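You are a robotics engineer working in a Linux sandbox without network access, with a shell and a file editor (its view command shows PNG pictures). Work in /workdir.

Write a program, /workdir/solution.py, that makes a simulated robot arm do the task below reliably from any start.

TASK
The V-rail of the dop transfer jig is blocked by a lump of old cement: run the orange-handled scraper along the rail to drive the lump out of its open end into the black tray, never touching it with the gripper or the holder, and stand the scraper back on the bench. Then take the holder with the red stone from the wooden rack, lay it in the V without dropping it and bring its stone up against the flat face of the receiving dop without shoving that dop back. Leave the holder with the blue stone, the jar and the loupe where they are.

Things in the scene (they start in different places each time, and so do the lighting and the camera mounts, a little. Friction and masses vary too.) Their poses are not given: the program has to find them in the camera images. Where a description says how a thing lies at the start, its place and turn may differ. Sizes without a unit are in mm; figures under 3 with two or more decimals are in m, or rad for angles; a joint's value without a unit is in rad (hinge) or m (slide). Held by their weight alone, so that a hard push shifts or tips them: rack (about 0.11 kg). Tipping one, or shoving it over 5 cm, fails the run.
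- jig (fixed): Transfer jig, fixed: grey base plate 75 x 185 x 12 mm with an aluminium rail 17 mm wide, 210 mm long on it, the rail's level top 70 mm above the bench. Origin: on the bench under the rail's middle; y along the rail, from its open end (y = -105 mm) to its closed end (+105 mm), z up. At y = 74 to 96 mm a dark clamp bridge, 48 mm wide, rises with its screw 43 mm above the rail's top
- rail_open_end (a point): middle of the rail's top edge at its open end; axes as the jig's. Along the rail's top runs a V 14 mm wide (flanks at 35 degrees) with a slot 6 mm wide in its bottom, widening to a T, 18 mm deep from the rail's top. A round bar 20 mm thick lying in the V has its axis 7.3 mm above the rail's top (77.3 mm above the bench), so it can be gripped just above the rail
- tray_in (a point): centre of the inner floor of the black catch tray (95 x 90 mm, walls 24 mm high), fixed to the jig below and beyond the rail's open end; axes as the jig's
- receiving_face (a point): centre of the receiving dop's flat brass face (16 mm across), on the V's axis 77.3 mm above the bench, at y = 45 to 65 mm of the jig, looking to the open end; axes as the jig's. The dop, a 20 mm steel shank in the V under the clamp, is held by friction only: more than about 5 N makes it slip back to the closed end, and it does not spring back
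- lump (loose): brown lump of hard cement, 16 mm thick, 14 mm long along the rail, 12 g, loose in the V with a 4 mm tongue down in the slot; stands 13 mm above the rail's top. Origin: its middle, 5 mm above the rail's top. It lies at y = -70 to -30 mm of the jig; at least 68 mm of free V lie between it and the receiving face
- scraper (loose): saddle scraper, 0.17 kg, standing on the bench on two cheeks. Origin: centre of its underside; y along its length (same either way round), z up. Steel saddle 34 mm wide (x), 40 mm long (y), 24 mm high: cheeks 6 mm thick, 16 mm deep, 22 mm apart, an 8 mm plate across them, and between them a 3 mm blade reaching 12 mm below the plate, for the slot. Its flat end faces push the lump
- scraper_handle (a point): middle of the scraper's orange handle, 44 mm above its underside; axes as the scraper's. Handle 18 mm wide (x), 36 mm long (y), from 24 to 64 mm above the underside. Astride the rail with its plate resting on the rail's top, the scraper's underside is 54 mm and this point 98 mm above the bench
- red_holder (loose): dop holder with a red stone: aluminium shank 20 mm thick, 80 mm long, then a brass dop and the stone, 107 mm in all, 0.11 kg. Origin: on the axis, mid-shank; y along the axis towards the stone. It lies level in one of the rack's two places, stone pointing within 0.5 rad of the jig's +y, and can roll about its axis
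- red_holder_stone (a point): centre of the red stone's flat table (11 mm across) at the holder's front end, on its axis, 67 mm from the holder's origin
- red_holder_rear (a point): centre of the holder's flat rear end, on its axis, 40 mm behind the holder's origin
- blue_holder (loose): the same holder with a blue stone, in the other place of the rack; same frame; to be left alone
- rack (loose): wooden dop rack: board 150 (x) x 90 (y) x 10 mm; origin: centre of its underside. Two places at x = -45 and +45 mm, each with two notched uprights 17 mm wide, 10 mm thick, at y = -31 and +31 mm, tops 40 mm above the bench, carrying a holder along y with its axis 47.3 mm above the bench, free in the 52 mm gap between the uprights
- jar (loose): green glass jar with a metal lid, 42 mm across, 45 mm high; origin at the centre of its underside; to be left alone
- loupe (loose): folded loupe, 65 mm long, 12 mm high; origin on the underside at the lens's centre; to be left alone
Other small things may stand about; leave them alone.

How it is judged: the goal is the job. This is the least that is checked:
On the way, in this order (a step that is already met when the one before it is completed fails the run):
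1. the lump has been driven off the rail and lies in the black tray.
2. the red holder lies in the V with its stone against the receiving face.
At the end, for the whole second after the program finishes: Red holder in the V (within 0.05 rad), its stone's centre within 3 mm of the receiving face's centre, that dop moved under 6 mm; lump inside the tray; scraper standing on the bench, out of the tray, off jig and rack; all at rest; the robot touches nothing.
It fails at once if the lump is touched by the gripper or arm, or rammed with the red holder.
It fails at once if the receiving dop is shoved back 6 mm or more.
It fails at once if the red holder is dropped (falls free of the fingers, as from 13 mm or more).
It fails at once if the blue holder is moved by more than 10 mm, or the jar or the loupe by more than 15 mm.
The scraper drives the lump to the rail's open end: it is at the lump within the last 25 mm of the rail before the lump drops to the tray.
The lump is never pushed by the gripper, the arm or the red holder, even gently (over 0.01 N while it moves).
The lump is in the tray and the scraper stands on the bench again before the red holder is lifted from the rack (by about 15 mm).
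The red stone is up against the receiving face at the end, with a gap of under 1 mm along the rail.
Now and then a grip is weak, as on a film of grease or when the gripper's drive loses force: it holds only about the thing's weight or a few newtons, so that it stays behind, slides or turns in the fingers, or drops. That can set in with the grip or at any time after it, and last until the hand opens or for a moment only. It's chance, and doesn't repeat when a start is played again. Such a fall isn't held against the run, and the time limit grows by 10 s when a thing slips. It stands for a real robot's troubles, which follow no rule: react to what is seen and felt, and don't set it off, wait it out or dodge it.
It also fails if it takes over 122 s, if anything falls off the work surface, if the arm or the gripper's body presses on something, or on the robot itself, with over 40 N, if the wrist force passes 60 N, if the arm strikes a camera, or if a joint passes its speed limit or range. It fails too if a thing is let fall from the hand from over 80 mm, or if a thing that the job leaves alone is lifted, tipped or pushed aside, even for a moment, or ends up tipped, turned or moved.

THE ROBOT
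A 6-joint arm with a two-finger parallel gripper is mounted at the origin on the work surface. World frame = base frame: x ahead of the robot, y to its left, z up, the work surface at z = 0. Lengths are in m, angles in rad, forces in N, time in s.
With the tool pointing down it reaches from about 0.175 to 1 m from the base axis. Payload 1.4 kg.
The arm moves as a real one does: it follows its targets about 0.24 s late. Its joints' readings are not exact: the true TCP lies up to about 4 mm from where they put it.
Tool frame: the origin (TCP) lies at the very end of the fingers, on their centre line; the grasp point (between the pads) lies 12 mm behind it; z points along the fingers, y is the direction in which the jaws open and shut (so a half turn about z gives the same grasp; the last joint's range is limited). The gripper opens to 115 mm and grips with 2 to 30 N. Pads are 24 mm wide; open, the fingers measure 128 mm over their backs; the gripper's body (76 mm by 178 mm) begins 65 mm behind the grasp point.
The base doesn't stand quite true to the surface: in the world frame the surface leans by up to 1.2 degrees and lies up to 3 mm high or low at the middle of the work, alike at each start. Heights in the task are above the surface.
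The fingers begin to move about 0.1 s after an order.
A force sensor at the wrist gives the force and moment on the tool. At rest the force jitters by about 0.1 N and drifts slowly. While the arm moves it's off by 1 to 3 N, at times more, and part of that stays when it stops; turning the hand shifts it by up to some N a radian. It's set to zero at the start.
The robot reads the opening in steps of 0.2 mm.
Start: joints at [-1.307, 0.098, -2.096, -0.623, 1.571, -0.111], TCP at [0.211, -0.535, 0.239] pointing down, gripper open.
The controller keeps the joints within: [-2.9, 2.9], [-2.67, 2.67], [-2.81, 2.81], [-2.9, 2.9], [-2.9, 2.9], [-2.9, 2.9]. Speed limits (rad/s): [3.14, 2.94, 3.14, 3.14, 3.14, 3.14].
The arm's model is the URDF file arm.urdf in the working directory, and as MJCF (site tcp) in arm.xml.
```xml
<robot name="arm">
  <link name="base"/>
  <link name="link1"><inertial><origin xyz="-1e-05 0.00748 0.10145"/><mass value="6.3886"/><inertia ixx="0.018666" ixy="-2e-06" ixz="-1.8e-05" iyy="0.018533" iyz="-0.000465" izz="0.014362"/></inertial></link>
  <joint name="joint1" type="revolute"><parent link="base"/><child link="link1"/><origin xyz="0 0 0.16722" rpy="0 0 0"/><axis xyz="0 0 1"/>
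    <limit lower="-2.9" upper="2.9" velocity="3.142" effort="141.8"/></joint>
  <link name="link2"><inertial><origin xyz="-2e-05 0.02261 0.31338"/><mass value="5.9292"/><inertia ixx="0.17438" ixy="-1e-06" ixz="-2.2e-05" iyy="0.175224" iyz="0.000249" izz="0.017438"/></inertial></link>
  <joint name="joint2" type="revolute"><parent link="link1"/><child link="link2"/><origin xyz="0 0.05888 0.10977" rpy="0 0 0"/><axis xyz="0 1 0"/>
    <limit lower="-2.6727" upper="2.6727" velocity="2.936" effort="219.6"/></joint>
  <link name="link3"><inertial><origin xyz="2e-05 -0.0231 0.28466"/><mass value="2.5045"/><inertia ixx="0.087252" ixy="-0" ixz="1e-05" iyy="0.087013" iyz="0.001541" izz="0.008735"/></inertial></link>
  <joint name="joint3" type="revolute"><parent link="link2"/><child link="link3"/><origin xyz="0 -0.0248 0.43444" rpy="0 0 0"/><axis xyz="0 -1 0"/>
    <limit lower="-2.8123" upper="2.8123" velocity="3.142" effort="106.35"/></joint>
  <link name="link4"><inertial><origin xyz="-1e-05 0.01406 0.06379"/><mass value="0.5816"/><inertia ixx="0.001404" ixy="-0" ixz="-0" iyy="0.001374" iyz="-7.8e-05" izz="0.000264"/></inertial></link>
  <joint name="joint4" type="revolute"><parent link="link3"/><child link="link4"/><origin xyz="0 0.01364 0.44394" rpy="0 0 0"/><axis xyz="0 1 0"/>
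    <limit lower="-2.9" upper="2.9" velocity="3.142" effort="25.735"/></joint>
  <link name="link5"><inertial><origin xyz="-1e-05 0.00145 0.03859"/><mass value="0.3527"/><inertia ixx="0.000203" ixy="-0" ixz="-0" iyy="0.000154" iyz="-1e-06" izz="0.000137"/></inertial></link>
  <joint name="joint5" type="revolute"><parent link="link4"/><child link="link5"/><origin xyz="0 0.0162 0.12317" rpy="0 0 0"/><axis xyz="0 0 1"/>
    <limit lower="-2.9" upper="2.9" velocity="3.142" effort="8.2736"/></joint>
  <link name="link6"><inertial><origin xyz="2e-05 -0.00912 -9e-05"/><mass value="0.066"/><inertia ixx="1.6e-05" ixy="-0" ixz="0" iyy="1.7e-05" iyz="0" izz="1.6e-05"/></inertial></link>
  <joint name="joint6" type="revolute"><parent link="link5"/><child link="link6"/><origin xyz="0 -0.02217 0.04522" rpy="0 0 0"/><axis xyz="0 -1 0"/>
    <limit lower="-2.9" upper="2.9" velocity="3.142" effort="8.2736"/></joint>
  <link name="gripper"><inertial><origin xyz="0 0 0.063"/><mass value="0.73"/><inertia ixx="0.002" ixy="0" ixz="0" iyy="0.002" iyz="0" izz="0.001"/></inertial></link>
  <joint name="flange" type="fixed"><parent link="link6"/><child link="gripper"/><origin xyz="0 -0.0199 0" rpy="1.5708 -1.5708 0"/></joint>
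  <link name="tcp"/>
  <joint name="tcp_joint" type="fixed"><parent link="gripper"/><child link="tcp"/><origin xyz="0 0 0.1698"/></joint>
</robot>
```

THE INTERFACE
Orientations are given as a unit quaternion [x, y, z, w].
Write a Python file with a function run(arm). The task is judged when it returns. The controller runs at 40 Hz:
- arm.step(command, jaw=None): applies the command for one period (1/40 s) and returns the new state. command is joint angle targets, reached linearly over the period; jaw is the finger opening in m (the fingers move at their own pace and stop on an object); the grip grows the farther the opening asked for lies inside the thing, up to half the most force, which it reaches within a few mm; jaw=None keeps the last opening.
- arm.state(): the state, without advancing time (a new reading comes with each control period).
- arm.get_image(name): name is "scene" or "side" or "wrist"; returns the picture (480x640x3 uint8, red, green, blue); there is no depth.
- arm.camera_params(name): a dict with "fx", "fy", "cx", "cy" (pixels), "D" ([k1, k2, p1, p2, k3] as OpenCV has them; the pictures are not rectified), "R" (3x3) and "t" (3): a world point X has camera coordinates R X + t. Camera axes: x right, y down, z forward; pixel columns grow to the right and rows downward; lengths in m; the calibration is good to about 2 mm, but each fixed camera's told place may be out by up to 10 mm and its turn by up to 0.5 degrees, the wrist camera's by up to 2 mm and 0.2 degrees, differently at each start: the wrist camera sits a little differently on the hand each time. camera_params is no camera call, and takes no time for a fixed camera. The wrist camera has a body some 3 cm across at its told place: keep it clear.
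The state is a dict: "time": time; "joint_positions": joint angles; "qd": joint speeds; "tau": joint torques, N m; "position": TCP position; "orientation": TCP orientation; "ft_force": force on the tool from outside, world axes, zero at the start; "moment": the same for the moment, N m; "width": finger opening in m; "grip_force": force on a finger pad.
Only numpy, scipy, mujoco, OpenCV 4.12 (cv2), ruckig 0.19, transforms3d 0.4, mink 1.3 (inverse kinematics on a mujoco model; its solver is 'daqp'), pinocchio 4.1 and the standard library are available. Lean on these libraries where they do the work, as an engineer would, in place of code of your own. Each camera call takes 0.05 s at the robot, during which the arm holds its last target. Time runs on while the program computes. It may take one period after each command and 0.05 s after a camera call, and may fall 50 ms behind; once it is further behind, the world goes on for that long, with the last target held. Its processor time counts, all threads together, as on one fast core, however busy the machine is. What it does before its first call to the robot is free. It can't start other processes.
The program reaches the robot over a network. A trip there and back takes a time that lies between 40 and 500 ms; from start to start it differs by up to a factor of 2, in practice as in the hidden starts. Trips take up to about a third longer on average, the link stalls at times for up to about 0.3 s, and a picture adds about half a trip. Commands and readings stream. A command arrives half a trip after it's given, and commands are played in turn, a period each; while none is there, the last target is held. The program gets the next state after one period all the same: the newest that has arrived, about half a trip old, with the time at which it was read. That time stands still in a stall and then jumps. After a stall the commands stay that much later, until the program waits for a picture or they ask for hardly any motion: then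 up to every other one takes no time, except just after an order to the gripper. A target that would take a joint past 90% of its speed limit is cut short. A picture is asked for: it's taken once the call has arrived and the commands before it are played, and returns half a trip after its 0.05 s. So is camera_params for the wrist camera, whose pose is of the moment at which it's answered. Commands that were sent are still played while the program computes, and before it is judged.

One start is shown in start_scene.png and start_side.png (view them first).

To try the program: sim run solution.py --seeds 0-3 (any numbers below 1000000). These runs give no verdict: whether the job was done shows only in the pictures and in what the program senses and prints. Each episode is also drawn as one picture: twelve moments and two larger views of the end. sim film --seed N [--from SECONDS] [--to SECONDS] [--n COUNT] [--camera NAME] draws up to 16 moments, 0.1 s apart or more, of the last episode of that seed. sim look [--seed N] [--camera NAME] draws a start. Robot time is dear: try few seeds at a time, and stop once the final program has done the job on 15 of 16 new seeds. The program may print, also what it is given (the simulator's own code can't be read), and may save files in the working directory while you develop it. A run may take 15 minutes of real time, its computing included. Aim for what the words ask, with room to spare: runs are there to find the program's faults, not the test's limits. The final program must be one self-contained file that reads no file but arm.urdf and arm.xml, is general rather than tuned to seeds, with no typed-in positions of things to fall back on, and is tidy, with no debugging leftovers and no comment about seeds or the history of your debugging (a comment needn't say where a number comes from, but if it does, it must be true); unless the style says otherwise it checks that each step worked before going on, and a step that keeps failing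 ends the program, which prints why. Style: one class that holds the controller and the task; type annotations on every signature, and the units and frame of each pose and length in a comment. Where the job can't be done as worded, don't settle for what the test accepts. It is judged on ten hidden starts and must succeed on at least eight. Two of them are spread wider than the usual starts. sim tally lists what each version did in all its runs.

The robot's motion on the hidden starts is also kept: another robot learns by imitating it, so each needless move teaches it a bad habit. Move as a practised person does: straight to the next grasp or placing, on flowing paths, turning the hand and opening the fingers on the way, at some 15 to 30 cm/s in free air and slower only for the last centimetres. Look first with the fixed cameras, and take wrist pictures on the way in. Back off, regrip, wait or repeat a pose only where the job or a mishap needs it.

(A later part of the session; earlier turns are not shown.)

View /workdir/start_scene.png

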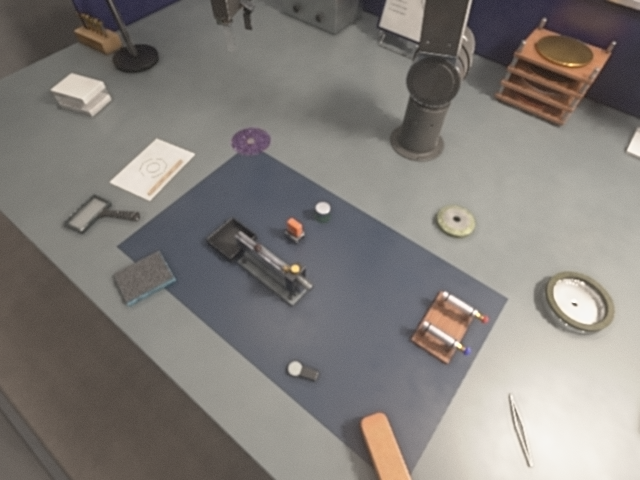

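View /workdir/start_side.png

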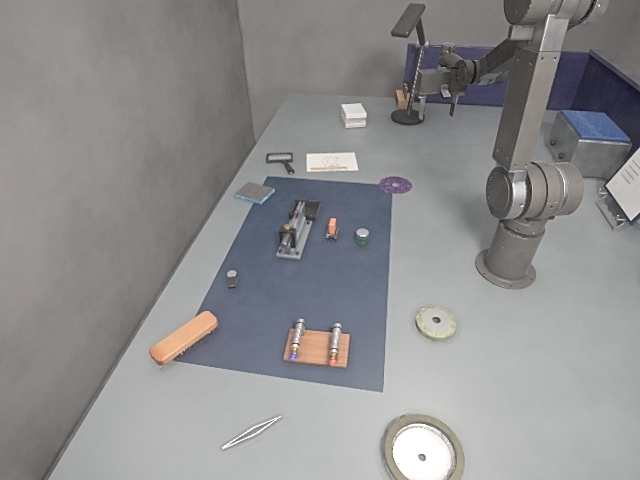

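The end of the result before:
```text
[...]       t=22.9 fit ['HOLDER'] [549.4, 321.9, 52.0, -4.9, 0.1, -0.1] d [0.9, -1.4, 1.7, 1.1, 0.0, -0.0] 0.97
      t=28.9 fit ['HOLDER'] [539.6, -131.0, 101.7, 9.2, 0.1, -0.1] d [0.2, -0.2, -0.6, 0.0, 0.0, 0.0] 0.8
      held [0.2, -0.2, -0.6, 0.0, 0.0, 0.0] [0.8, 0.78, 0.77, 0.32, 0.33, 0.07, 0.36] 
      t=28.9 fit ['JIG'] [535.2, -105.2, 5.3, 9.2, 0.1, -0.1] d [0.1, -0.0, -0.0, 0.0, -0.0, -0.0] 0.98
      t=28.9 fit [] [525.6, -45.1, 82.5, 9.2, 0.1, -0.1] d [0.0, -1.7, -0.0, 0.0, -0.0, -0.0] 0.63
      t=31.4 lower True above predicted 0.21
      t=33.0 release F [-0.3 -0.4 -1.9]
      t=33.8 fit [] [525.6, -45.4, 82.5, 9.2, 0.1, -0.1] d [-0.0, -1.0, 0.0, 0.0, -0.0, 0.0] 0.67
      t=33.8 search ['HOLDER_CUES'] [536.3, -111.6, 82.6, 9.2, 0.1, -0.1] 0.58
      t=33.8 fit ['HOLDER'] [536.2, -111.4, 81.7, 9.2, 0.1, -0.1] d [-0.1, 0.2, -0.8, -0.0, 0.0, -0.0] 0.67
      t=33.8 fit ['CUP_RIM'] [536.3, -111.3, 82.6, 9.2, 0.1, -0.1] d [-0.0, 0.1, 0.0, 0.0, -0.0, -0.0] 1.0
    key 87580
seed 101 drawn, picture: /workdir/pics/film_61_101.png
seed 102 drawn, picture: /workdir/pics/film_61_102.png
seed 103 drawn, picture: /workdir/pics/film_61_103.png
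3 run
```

```bash
cd /workdir && awk 'length>110' solution.py; md5sum solution.py; sim run solution.py --seeds 104-107; cat > dev/ends.py <<'E'
import sys,glob,os,cv2,numpy as np
rows=[]
for s in sys.argv[1:]:
    f=max(glob.glob(f'pics/film_*_{s}.png'),key=os.path.getmtime);m=cv2.imread(f)[675:]
    cv2.putText(m,s,(10,50),0,1,(0,255,255),2);rows.append(m)
rows+=[rows[0]*0]*(len(rows)%2)
cv2.imwrite('pics/ends.png',np.vstack([np.hstack([np.hstack([r[:,130:430],r[:,600:]]) for r in rows[i:i+2]]) for i in range(0,len(rows),2)]))
E
python dev/ends.py 104 105 106 107
```

View /workdir/pics/ends.png

```text
719a44ea924d75fb418ac2d0b2635d69  solution.py
seed 104: ran (37.63 s, 0.42 s of it while the program computed)
  peaks (forces smoothed over 0.04 s; joint_speed as a share of its limit): {'wrist_N': 14.61, 'joint_speed': 0.37}
seed 105: ran (36.57 s, 0.53 s of it while the program computed)
  peaks (forces smoothed over 0.04 s; joint_speed as a share of its limit): {'wrist_N': 9.34, 'joint_speed': 0.35}
seed 106: ran (38.75 s, 0.65 s of it while the program computed)
  peaks (forces smoothed over 0.04 s; joint_speed as a share of its limit): {'wrist_N': 13.83, 'joint_speed': 0.36}
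seed 107: ran (34.43 s, 0.56 s of it while the program computed)
  peaks (forces smoothed over 0.04 s; joint_speed as a share of its limit): {'wrist_N': 13.25, 'joint_speed': 0.39}
seed 104 drawn, picture: /workdir/pics/film_65_104.png
seed 105 drawn, picture: /workdir/pics/film_65_105.png
seed 106 drawn, picture: /workdir/pics/film_65_106.png
seed 107 drawn, picture: /workdir/pics/film_65_107.png
4 run
```

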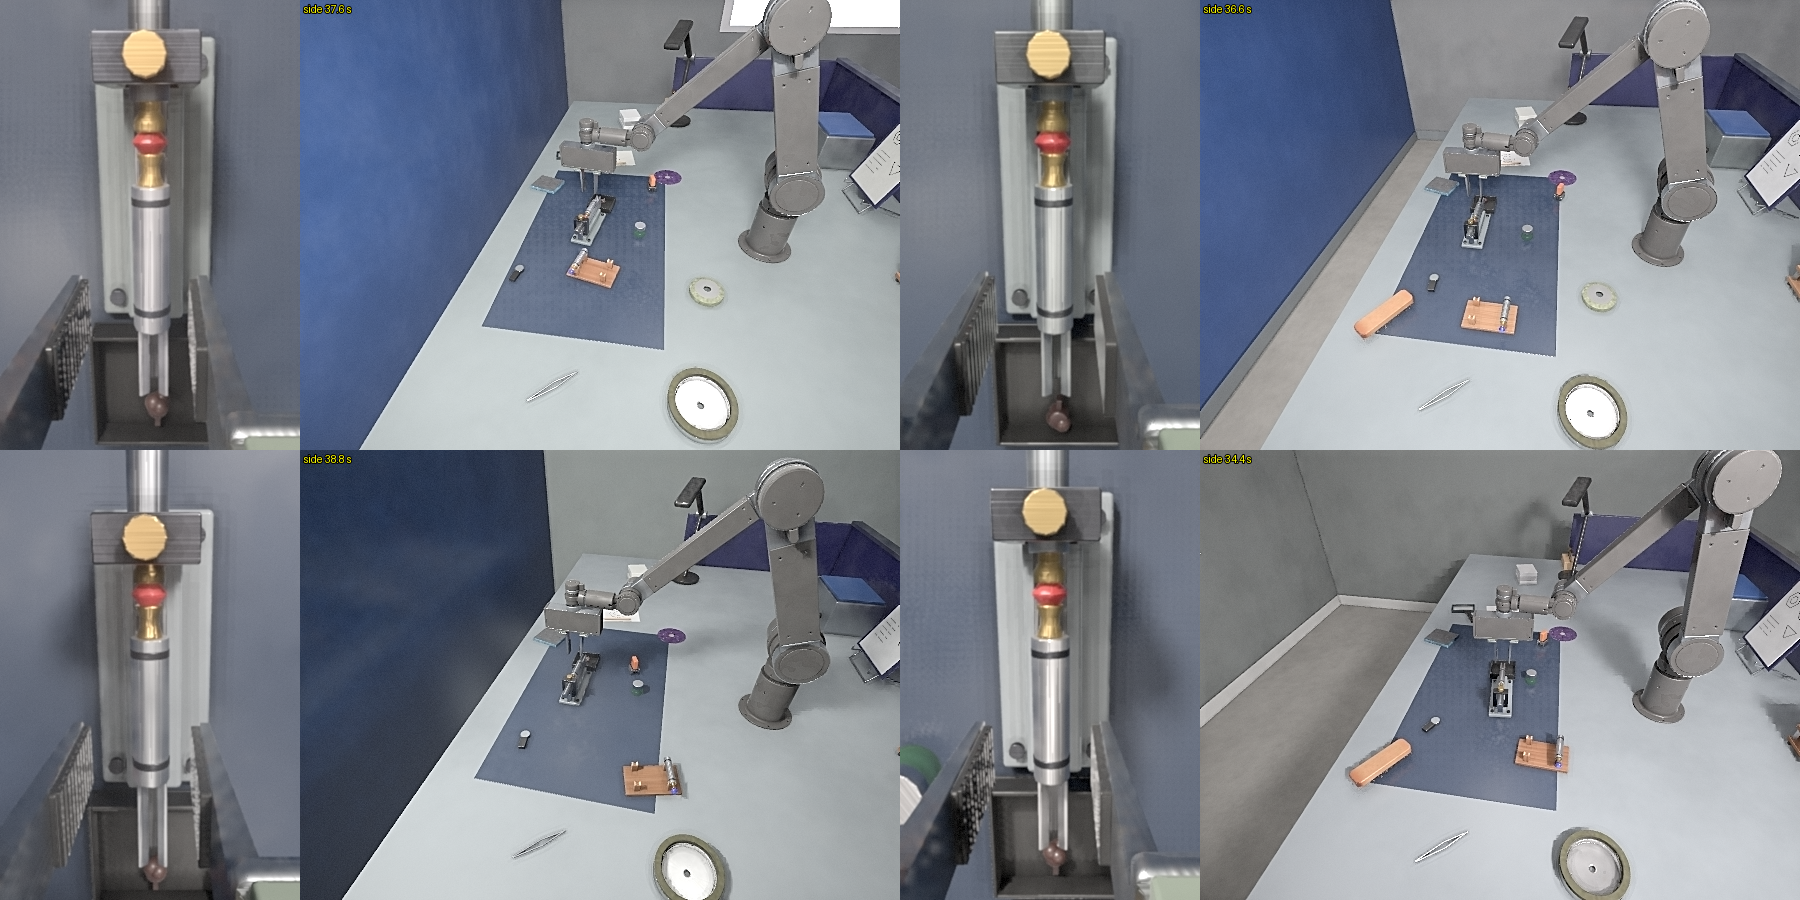

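```bash
cd /workdir && sim run solution.py --seeds 108-111; python dev/ends.py 108 109 110 111
```

View /workdir/pics/ends.png

```text
seed 108: ran (37.33 s, 0.31 s of it while the program computed)
  peaks (forces smoothed over 0.04 s; joint_speed as a share of its limit): {'wrist_N': 13.66, 'joint_speed': 0.38}
seed 109: ran (37.04 s, 0.39 s of it while the program computed)
  peaks (forces smoothed over 0.04 s; joint_speed as a share of its limit): {'wrist_N': 21.56, 'joint_speed': 0.36}
seed 110: ran (38.08 s, 0.5 s of it while the program computed)
  peaks (forces smoothed over 0.04 s; joint_speed as a share of its limit): {'wrist_N': 14.92, 'joint_speed': 0.38}
seed 111: ran (39.86 s, 0.45 s of it while the program computed)
  peaks (forces smoothed over 0.04 s; joint_speed as a share of its limit): {'wrist_N': 13.91, 'joint_speed': 0.37}
seed 108 drawn, picture: /workdir/pics/film_69_108.png
seed 109 drawn, picture: /workdir/pics/film_69_109.png
seed 110 drawn, picture: /workdir/pics/film_69_110.png
seed 111 drawn, picture: /workdir/pics/film_69_111.png
4 run
```

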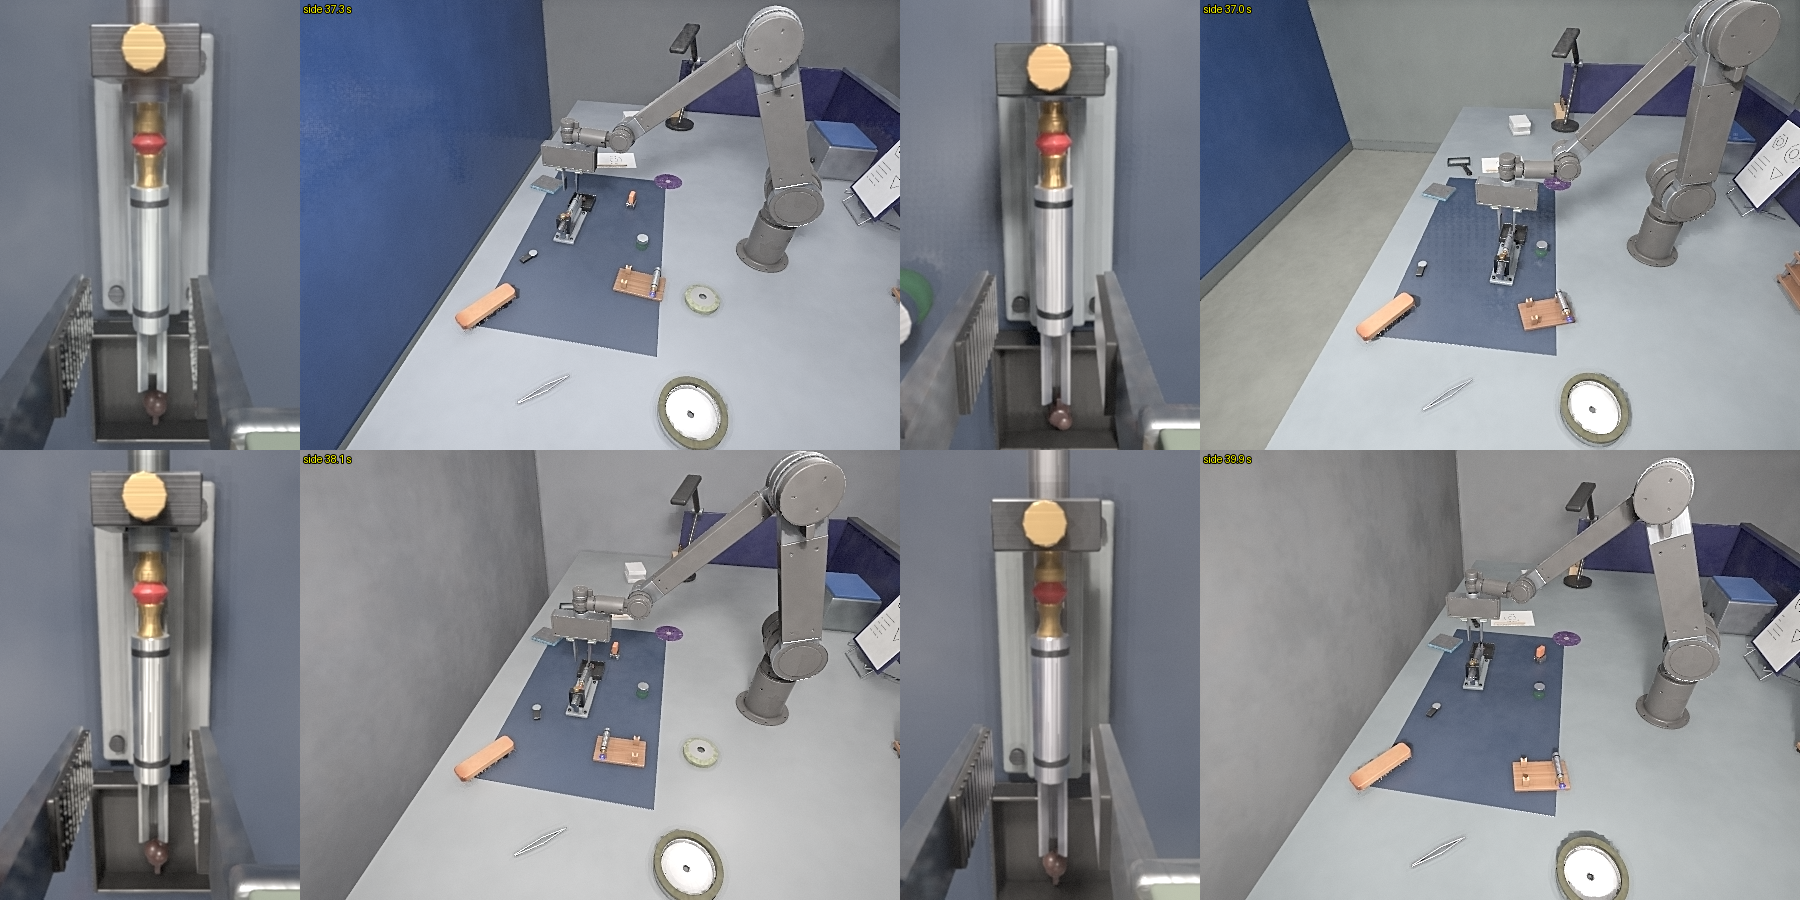

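```bash
cd /workdir && sim run solution.py --seeds 112-115; python dev/ends.py 112 113 114 115
```

View /workdir/pics/ends.png

View /workdir/pics/film_69_109.png

```text
seed 112: ran (41.23 s, 0.54 s of it while the program computed)
  peaks (forces smoothed over 0.04 s; joint_speed as a share of its limit): {'wrist_N': 12.03, 'joint_speed': 0.48}
seed 113: ran (36.96 s, 0.74 s of it while the program computed)
  peaks (forces smoothed over 0.04 s; joint_speed as a share of its limit): {'wrist_N': 19.59, 'joint_speed': 0.4}
seed 114: ran (37.57 s, 0.66 s of it while the program computed)
  peaks (forces smoothed over 0.04 s; joint_speed as a share of its limit): {'wrist_N': 16.94, 'joint_speed': 0.34}
seed 115: ran (37.89 s, 0.64 s of it while the program computed)
  peaks (forces smoothed over 0.04 s; joint_speed as a share of its limit): {'wrist_N': 11.87, 'joint_speed': 0.35}
seed 112 drawn, picture: /workdir/pics/film_73_112.png
seed 113 drawn, picture: /workdir/pics/film_73_113.png
seed 114 drawn, picture: /workdir/pics/film_73_114.png
seed 115 drawn, picture: /workdir/pics/film_73_115.png
4 run
```

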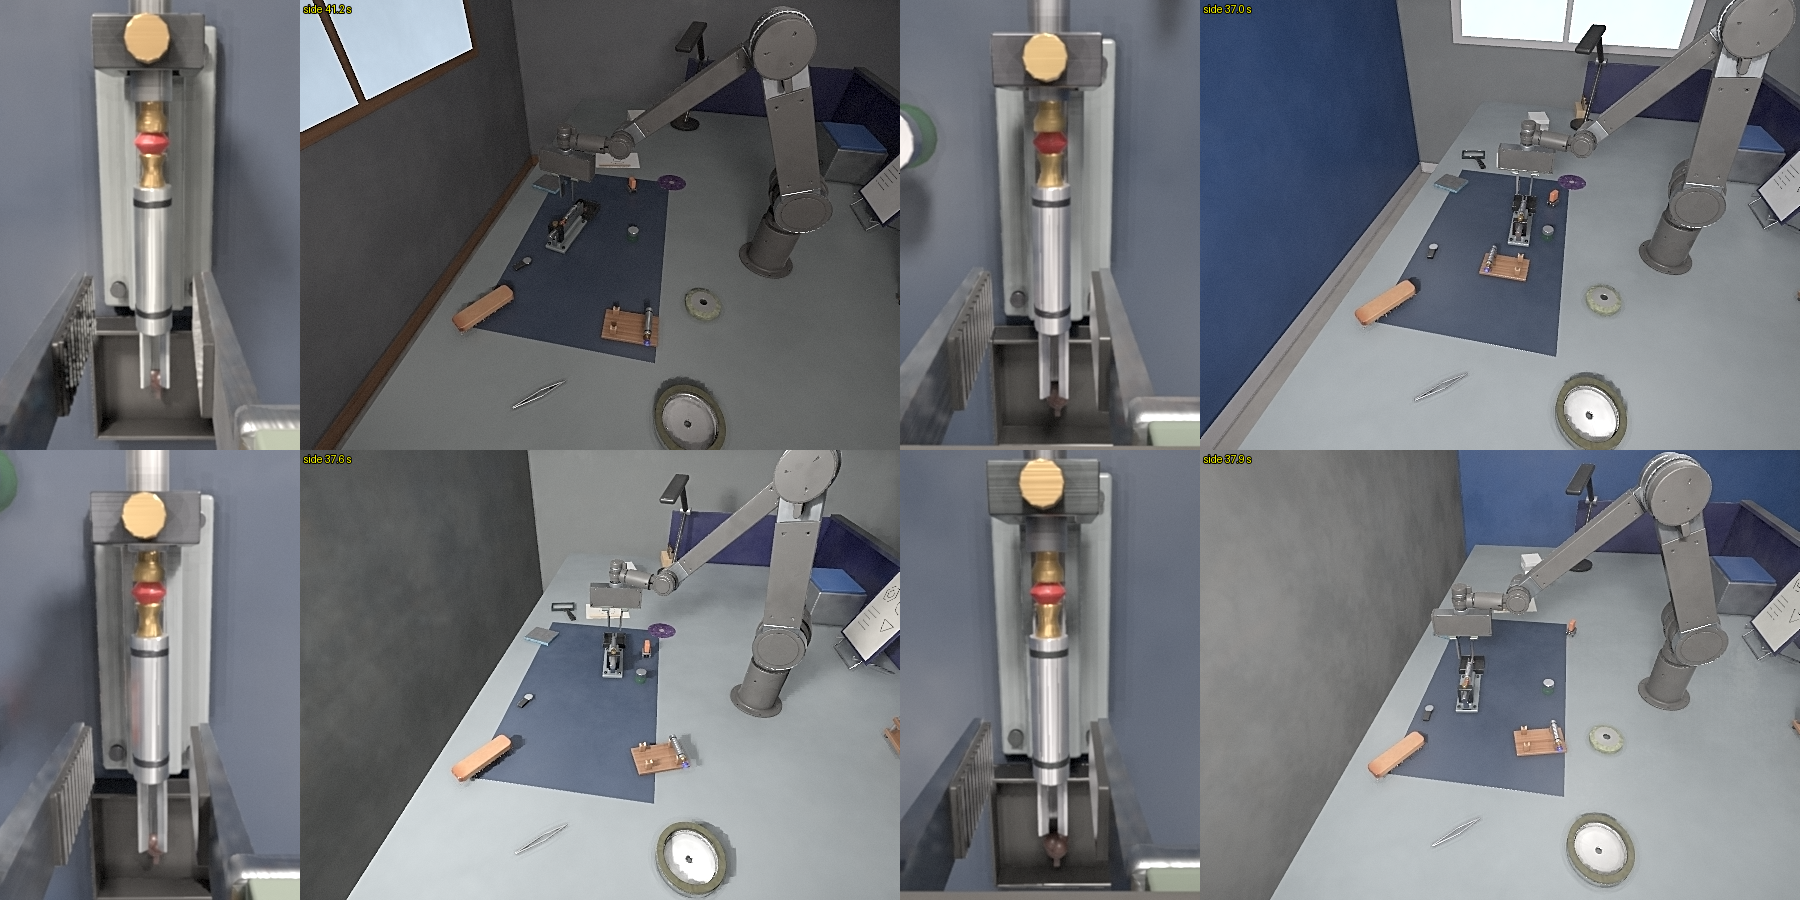

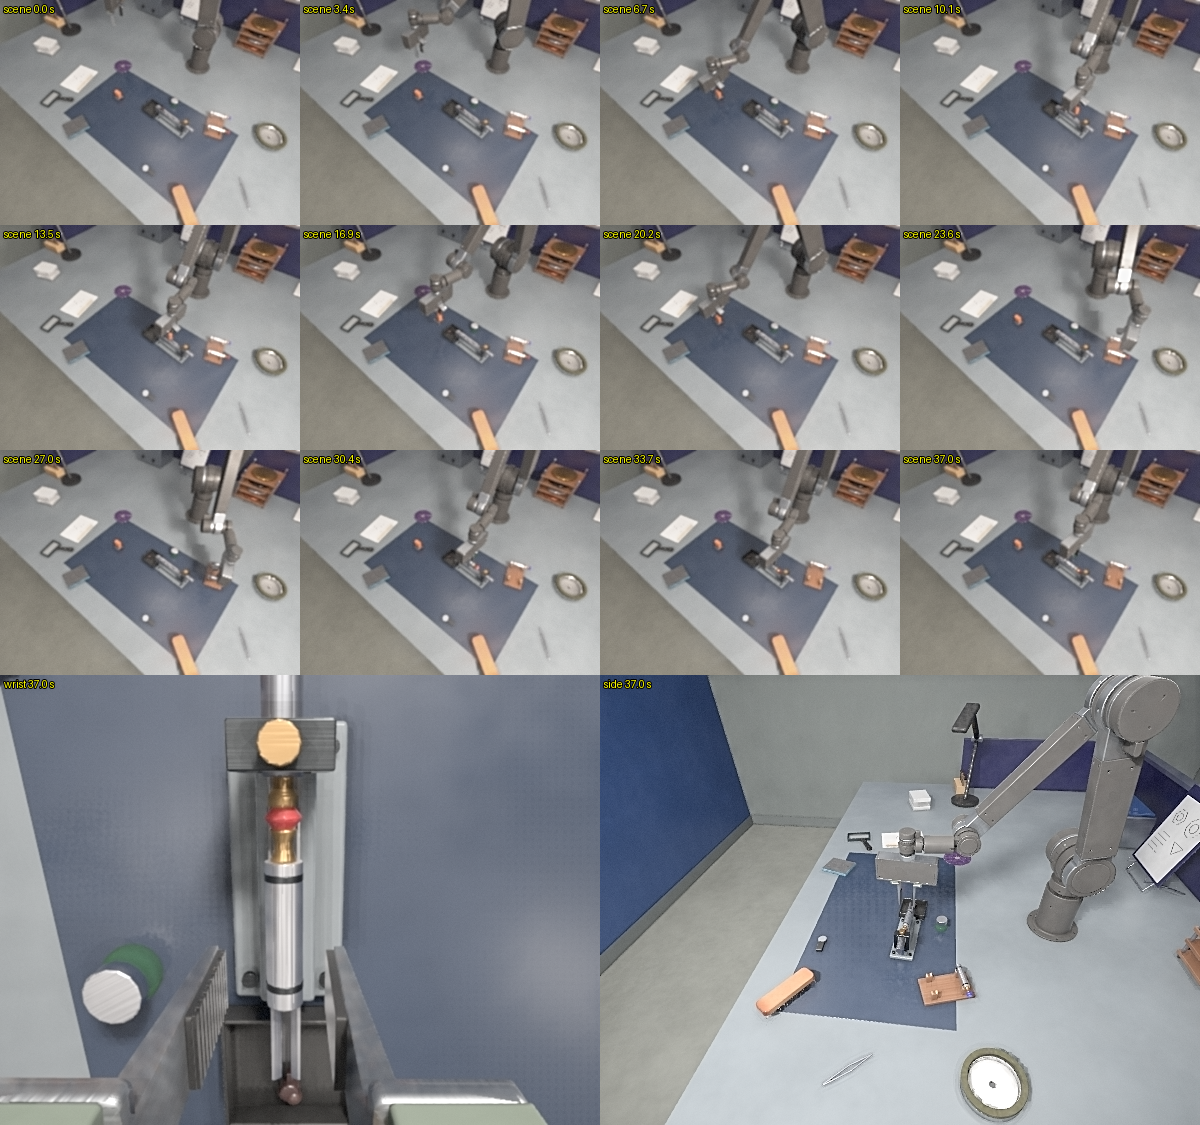

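```bash
cd /workdir && sim run solution.py --seeds 116-119; python dev/ends.py 116 117 118 119; md5sum solution.py; sim tally | tail -9
```

View /workdir/pics/ends.png

```text
seed 116: ran (36.03 s, 0.58 s of it while the program computed)
  peaks (forces smoothed over 0.04 s; joint_speed as a share of its limit): {'wrist_N': 7.51, 'joint_speed': 0.31}
seed 117: ran (39.87 s, 0.56 s of it while the program computed)
  peaks (forces smoothed over 0.04 s; joint_speed as a share of its limit): {'wrist_N': 14.95, 'joint_speed': 0.39}
seed 118: ran (35.94 s, 0.57 s of it while the program computed)
  peaks (forces smoothed over 0.04 s; joint_speed as a share of its limit): {'wrist_N': 16.57, 'joint_speed': 0.32}
seed 119: ran (38.68 s, 0.47 s of it while the program computed)
  peaks (forces smoothed over 0.04 s; joint_speed as a share of its limit): {'wrist_N': 16.09, 'joint_speed': 0.37}
seed 116 drawn, picture: /workdir/pics/film_77_116.png
seed 117 drawn, picture: /workdir/pics/film_77_117.png
seed 118 drawn, picture: /workdir/pics/film_77_118.png
seed 119 drawn, picture: /workdir/pics/film_77_119.png
4 run
719a44ea924d75fb418ac2d0b2635d69  solution.py
version 12, dev/rec.py: 3 runs, on seeds 8-10; peak wrist force 60 N, highest fall 37 mm, largest shift of a thing to be left alone 12 mm
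version 13, dev/rec.py: 3 runs, on seeds 8,10-11; peak wrist force 13 N, highest fall 100 mm, largest shift of a thing to be left alone 28 mm
version 14, dev/rec.py: 2 runs, on seeds 11-12; peak wrist force 14 N, highest fall 100 mm, largest shift of a thing to be left alone 0 mm
version 15, dev/rec.py: 1 runs, on seeds 12; peak wrist force 18 N, highest fall 78 mm, largest shift of a thing to be left alone 0 mm
version 16, dev/rec.py: 2 runs, on seeds 6-7; peak wrist force 20 N, highest fall 68 mm, largest shift of a thing to be left alone 0 mm
version 17, solution.py: 4 runs, on seeds 100-103; peak wrist force 24 N, highest fall 37 mm, largest shift of a thing to be left alone 3 mm
version 18, dev/rec.py: 1 runs, on seeds 102; peak wrist force 11 N, highest fall 40 mm, largest shift of a thing to be left alone 0 mm
version 19, dev/rec.py: 3 runs, on seeds 101-103; peak wrist force 17 N, highest fall 39 mm, largest shift of a thing to be left alone 1 mm
version 20, solution.py as it stands: 16 runs, on seeds 104-119; peak wrist force 22 N, highest fall 39 mm, largest shift of a thing to be left alone 1 mm
```

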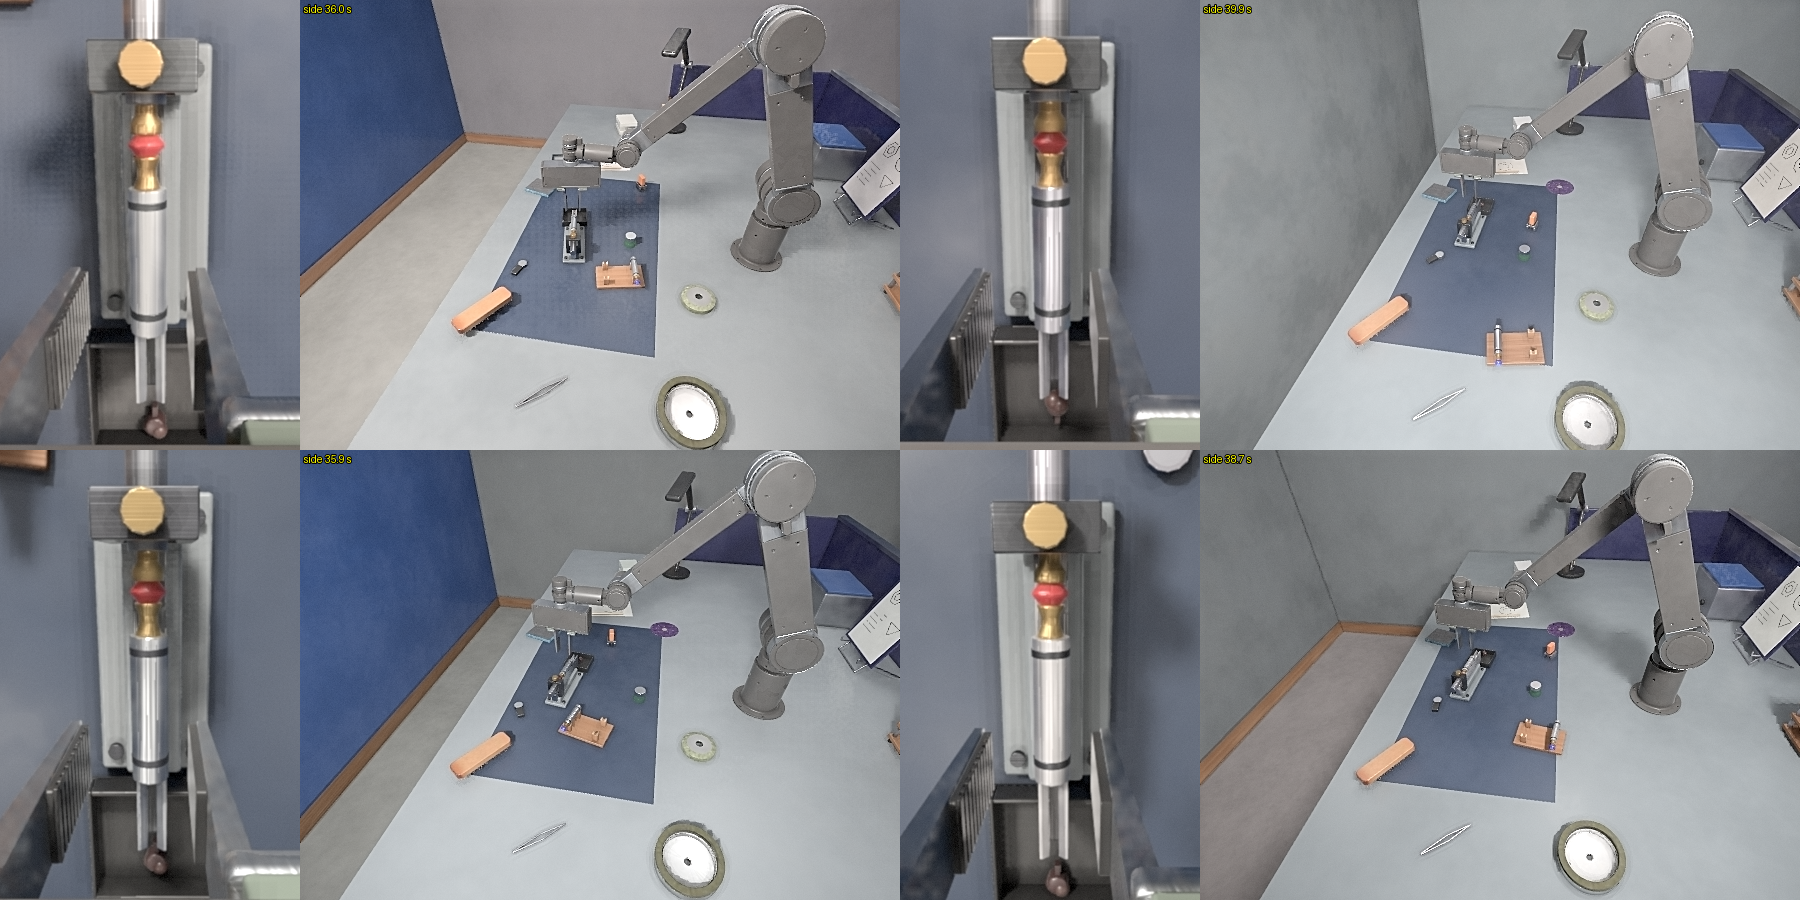

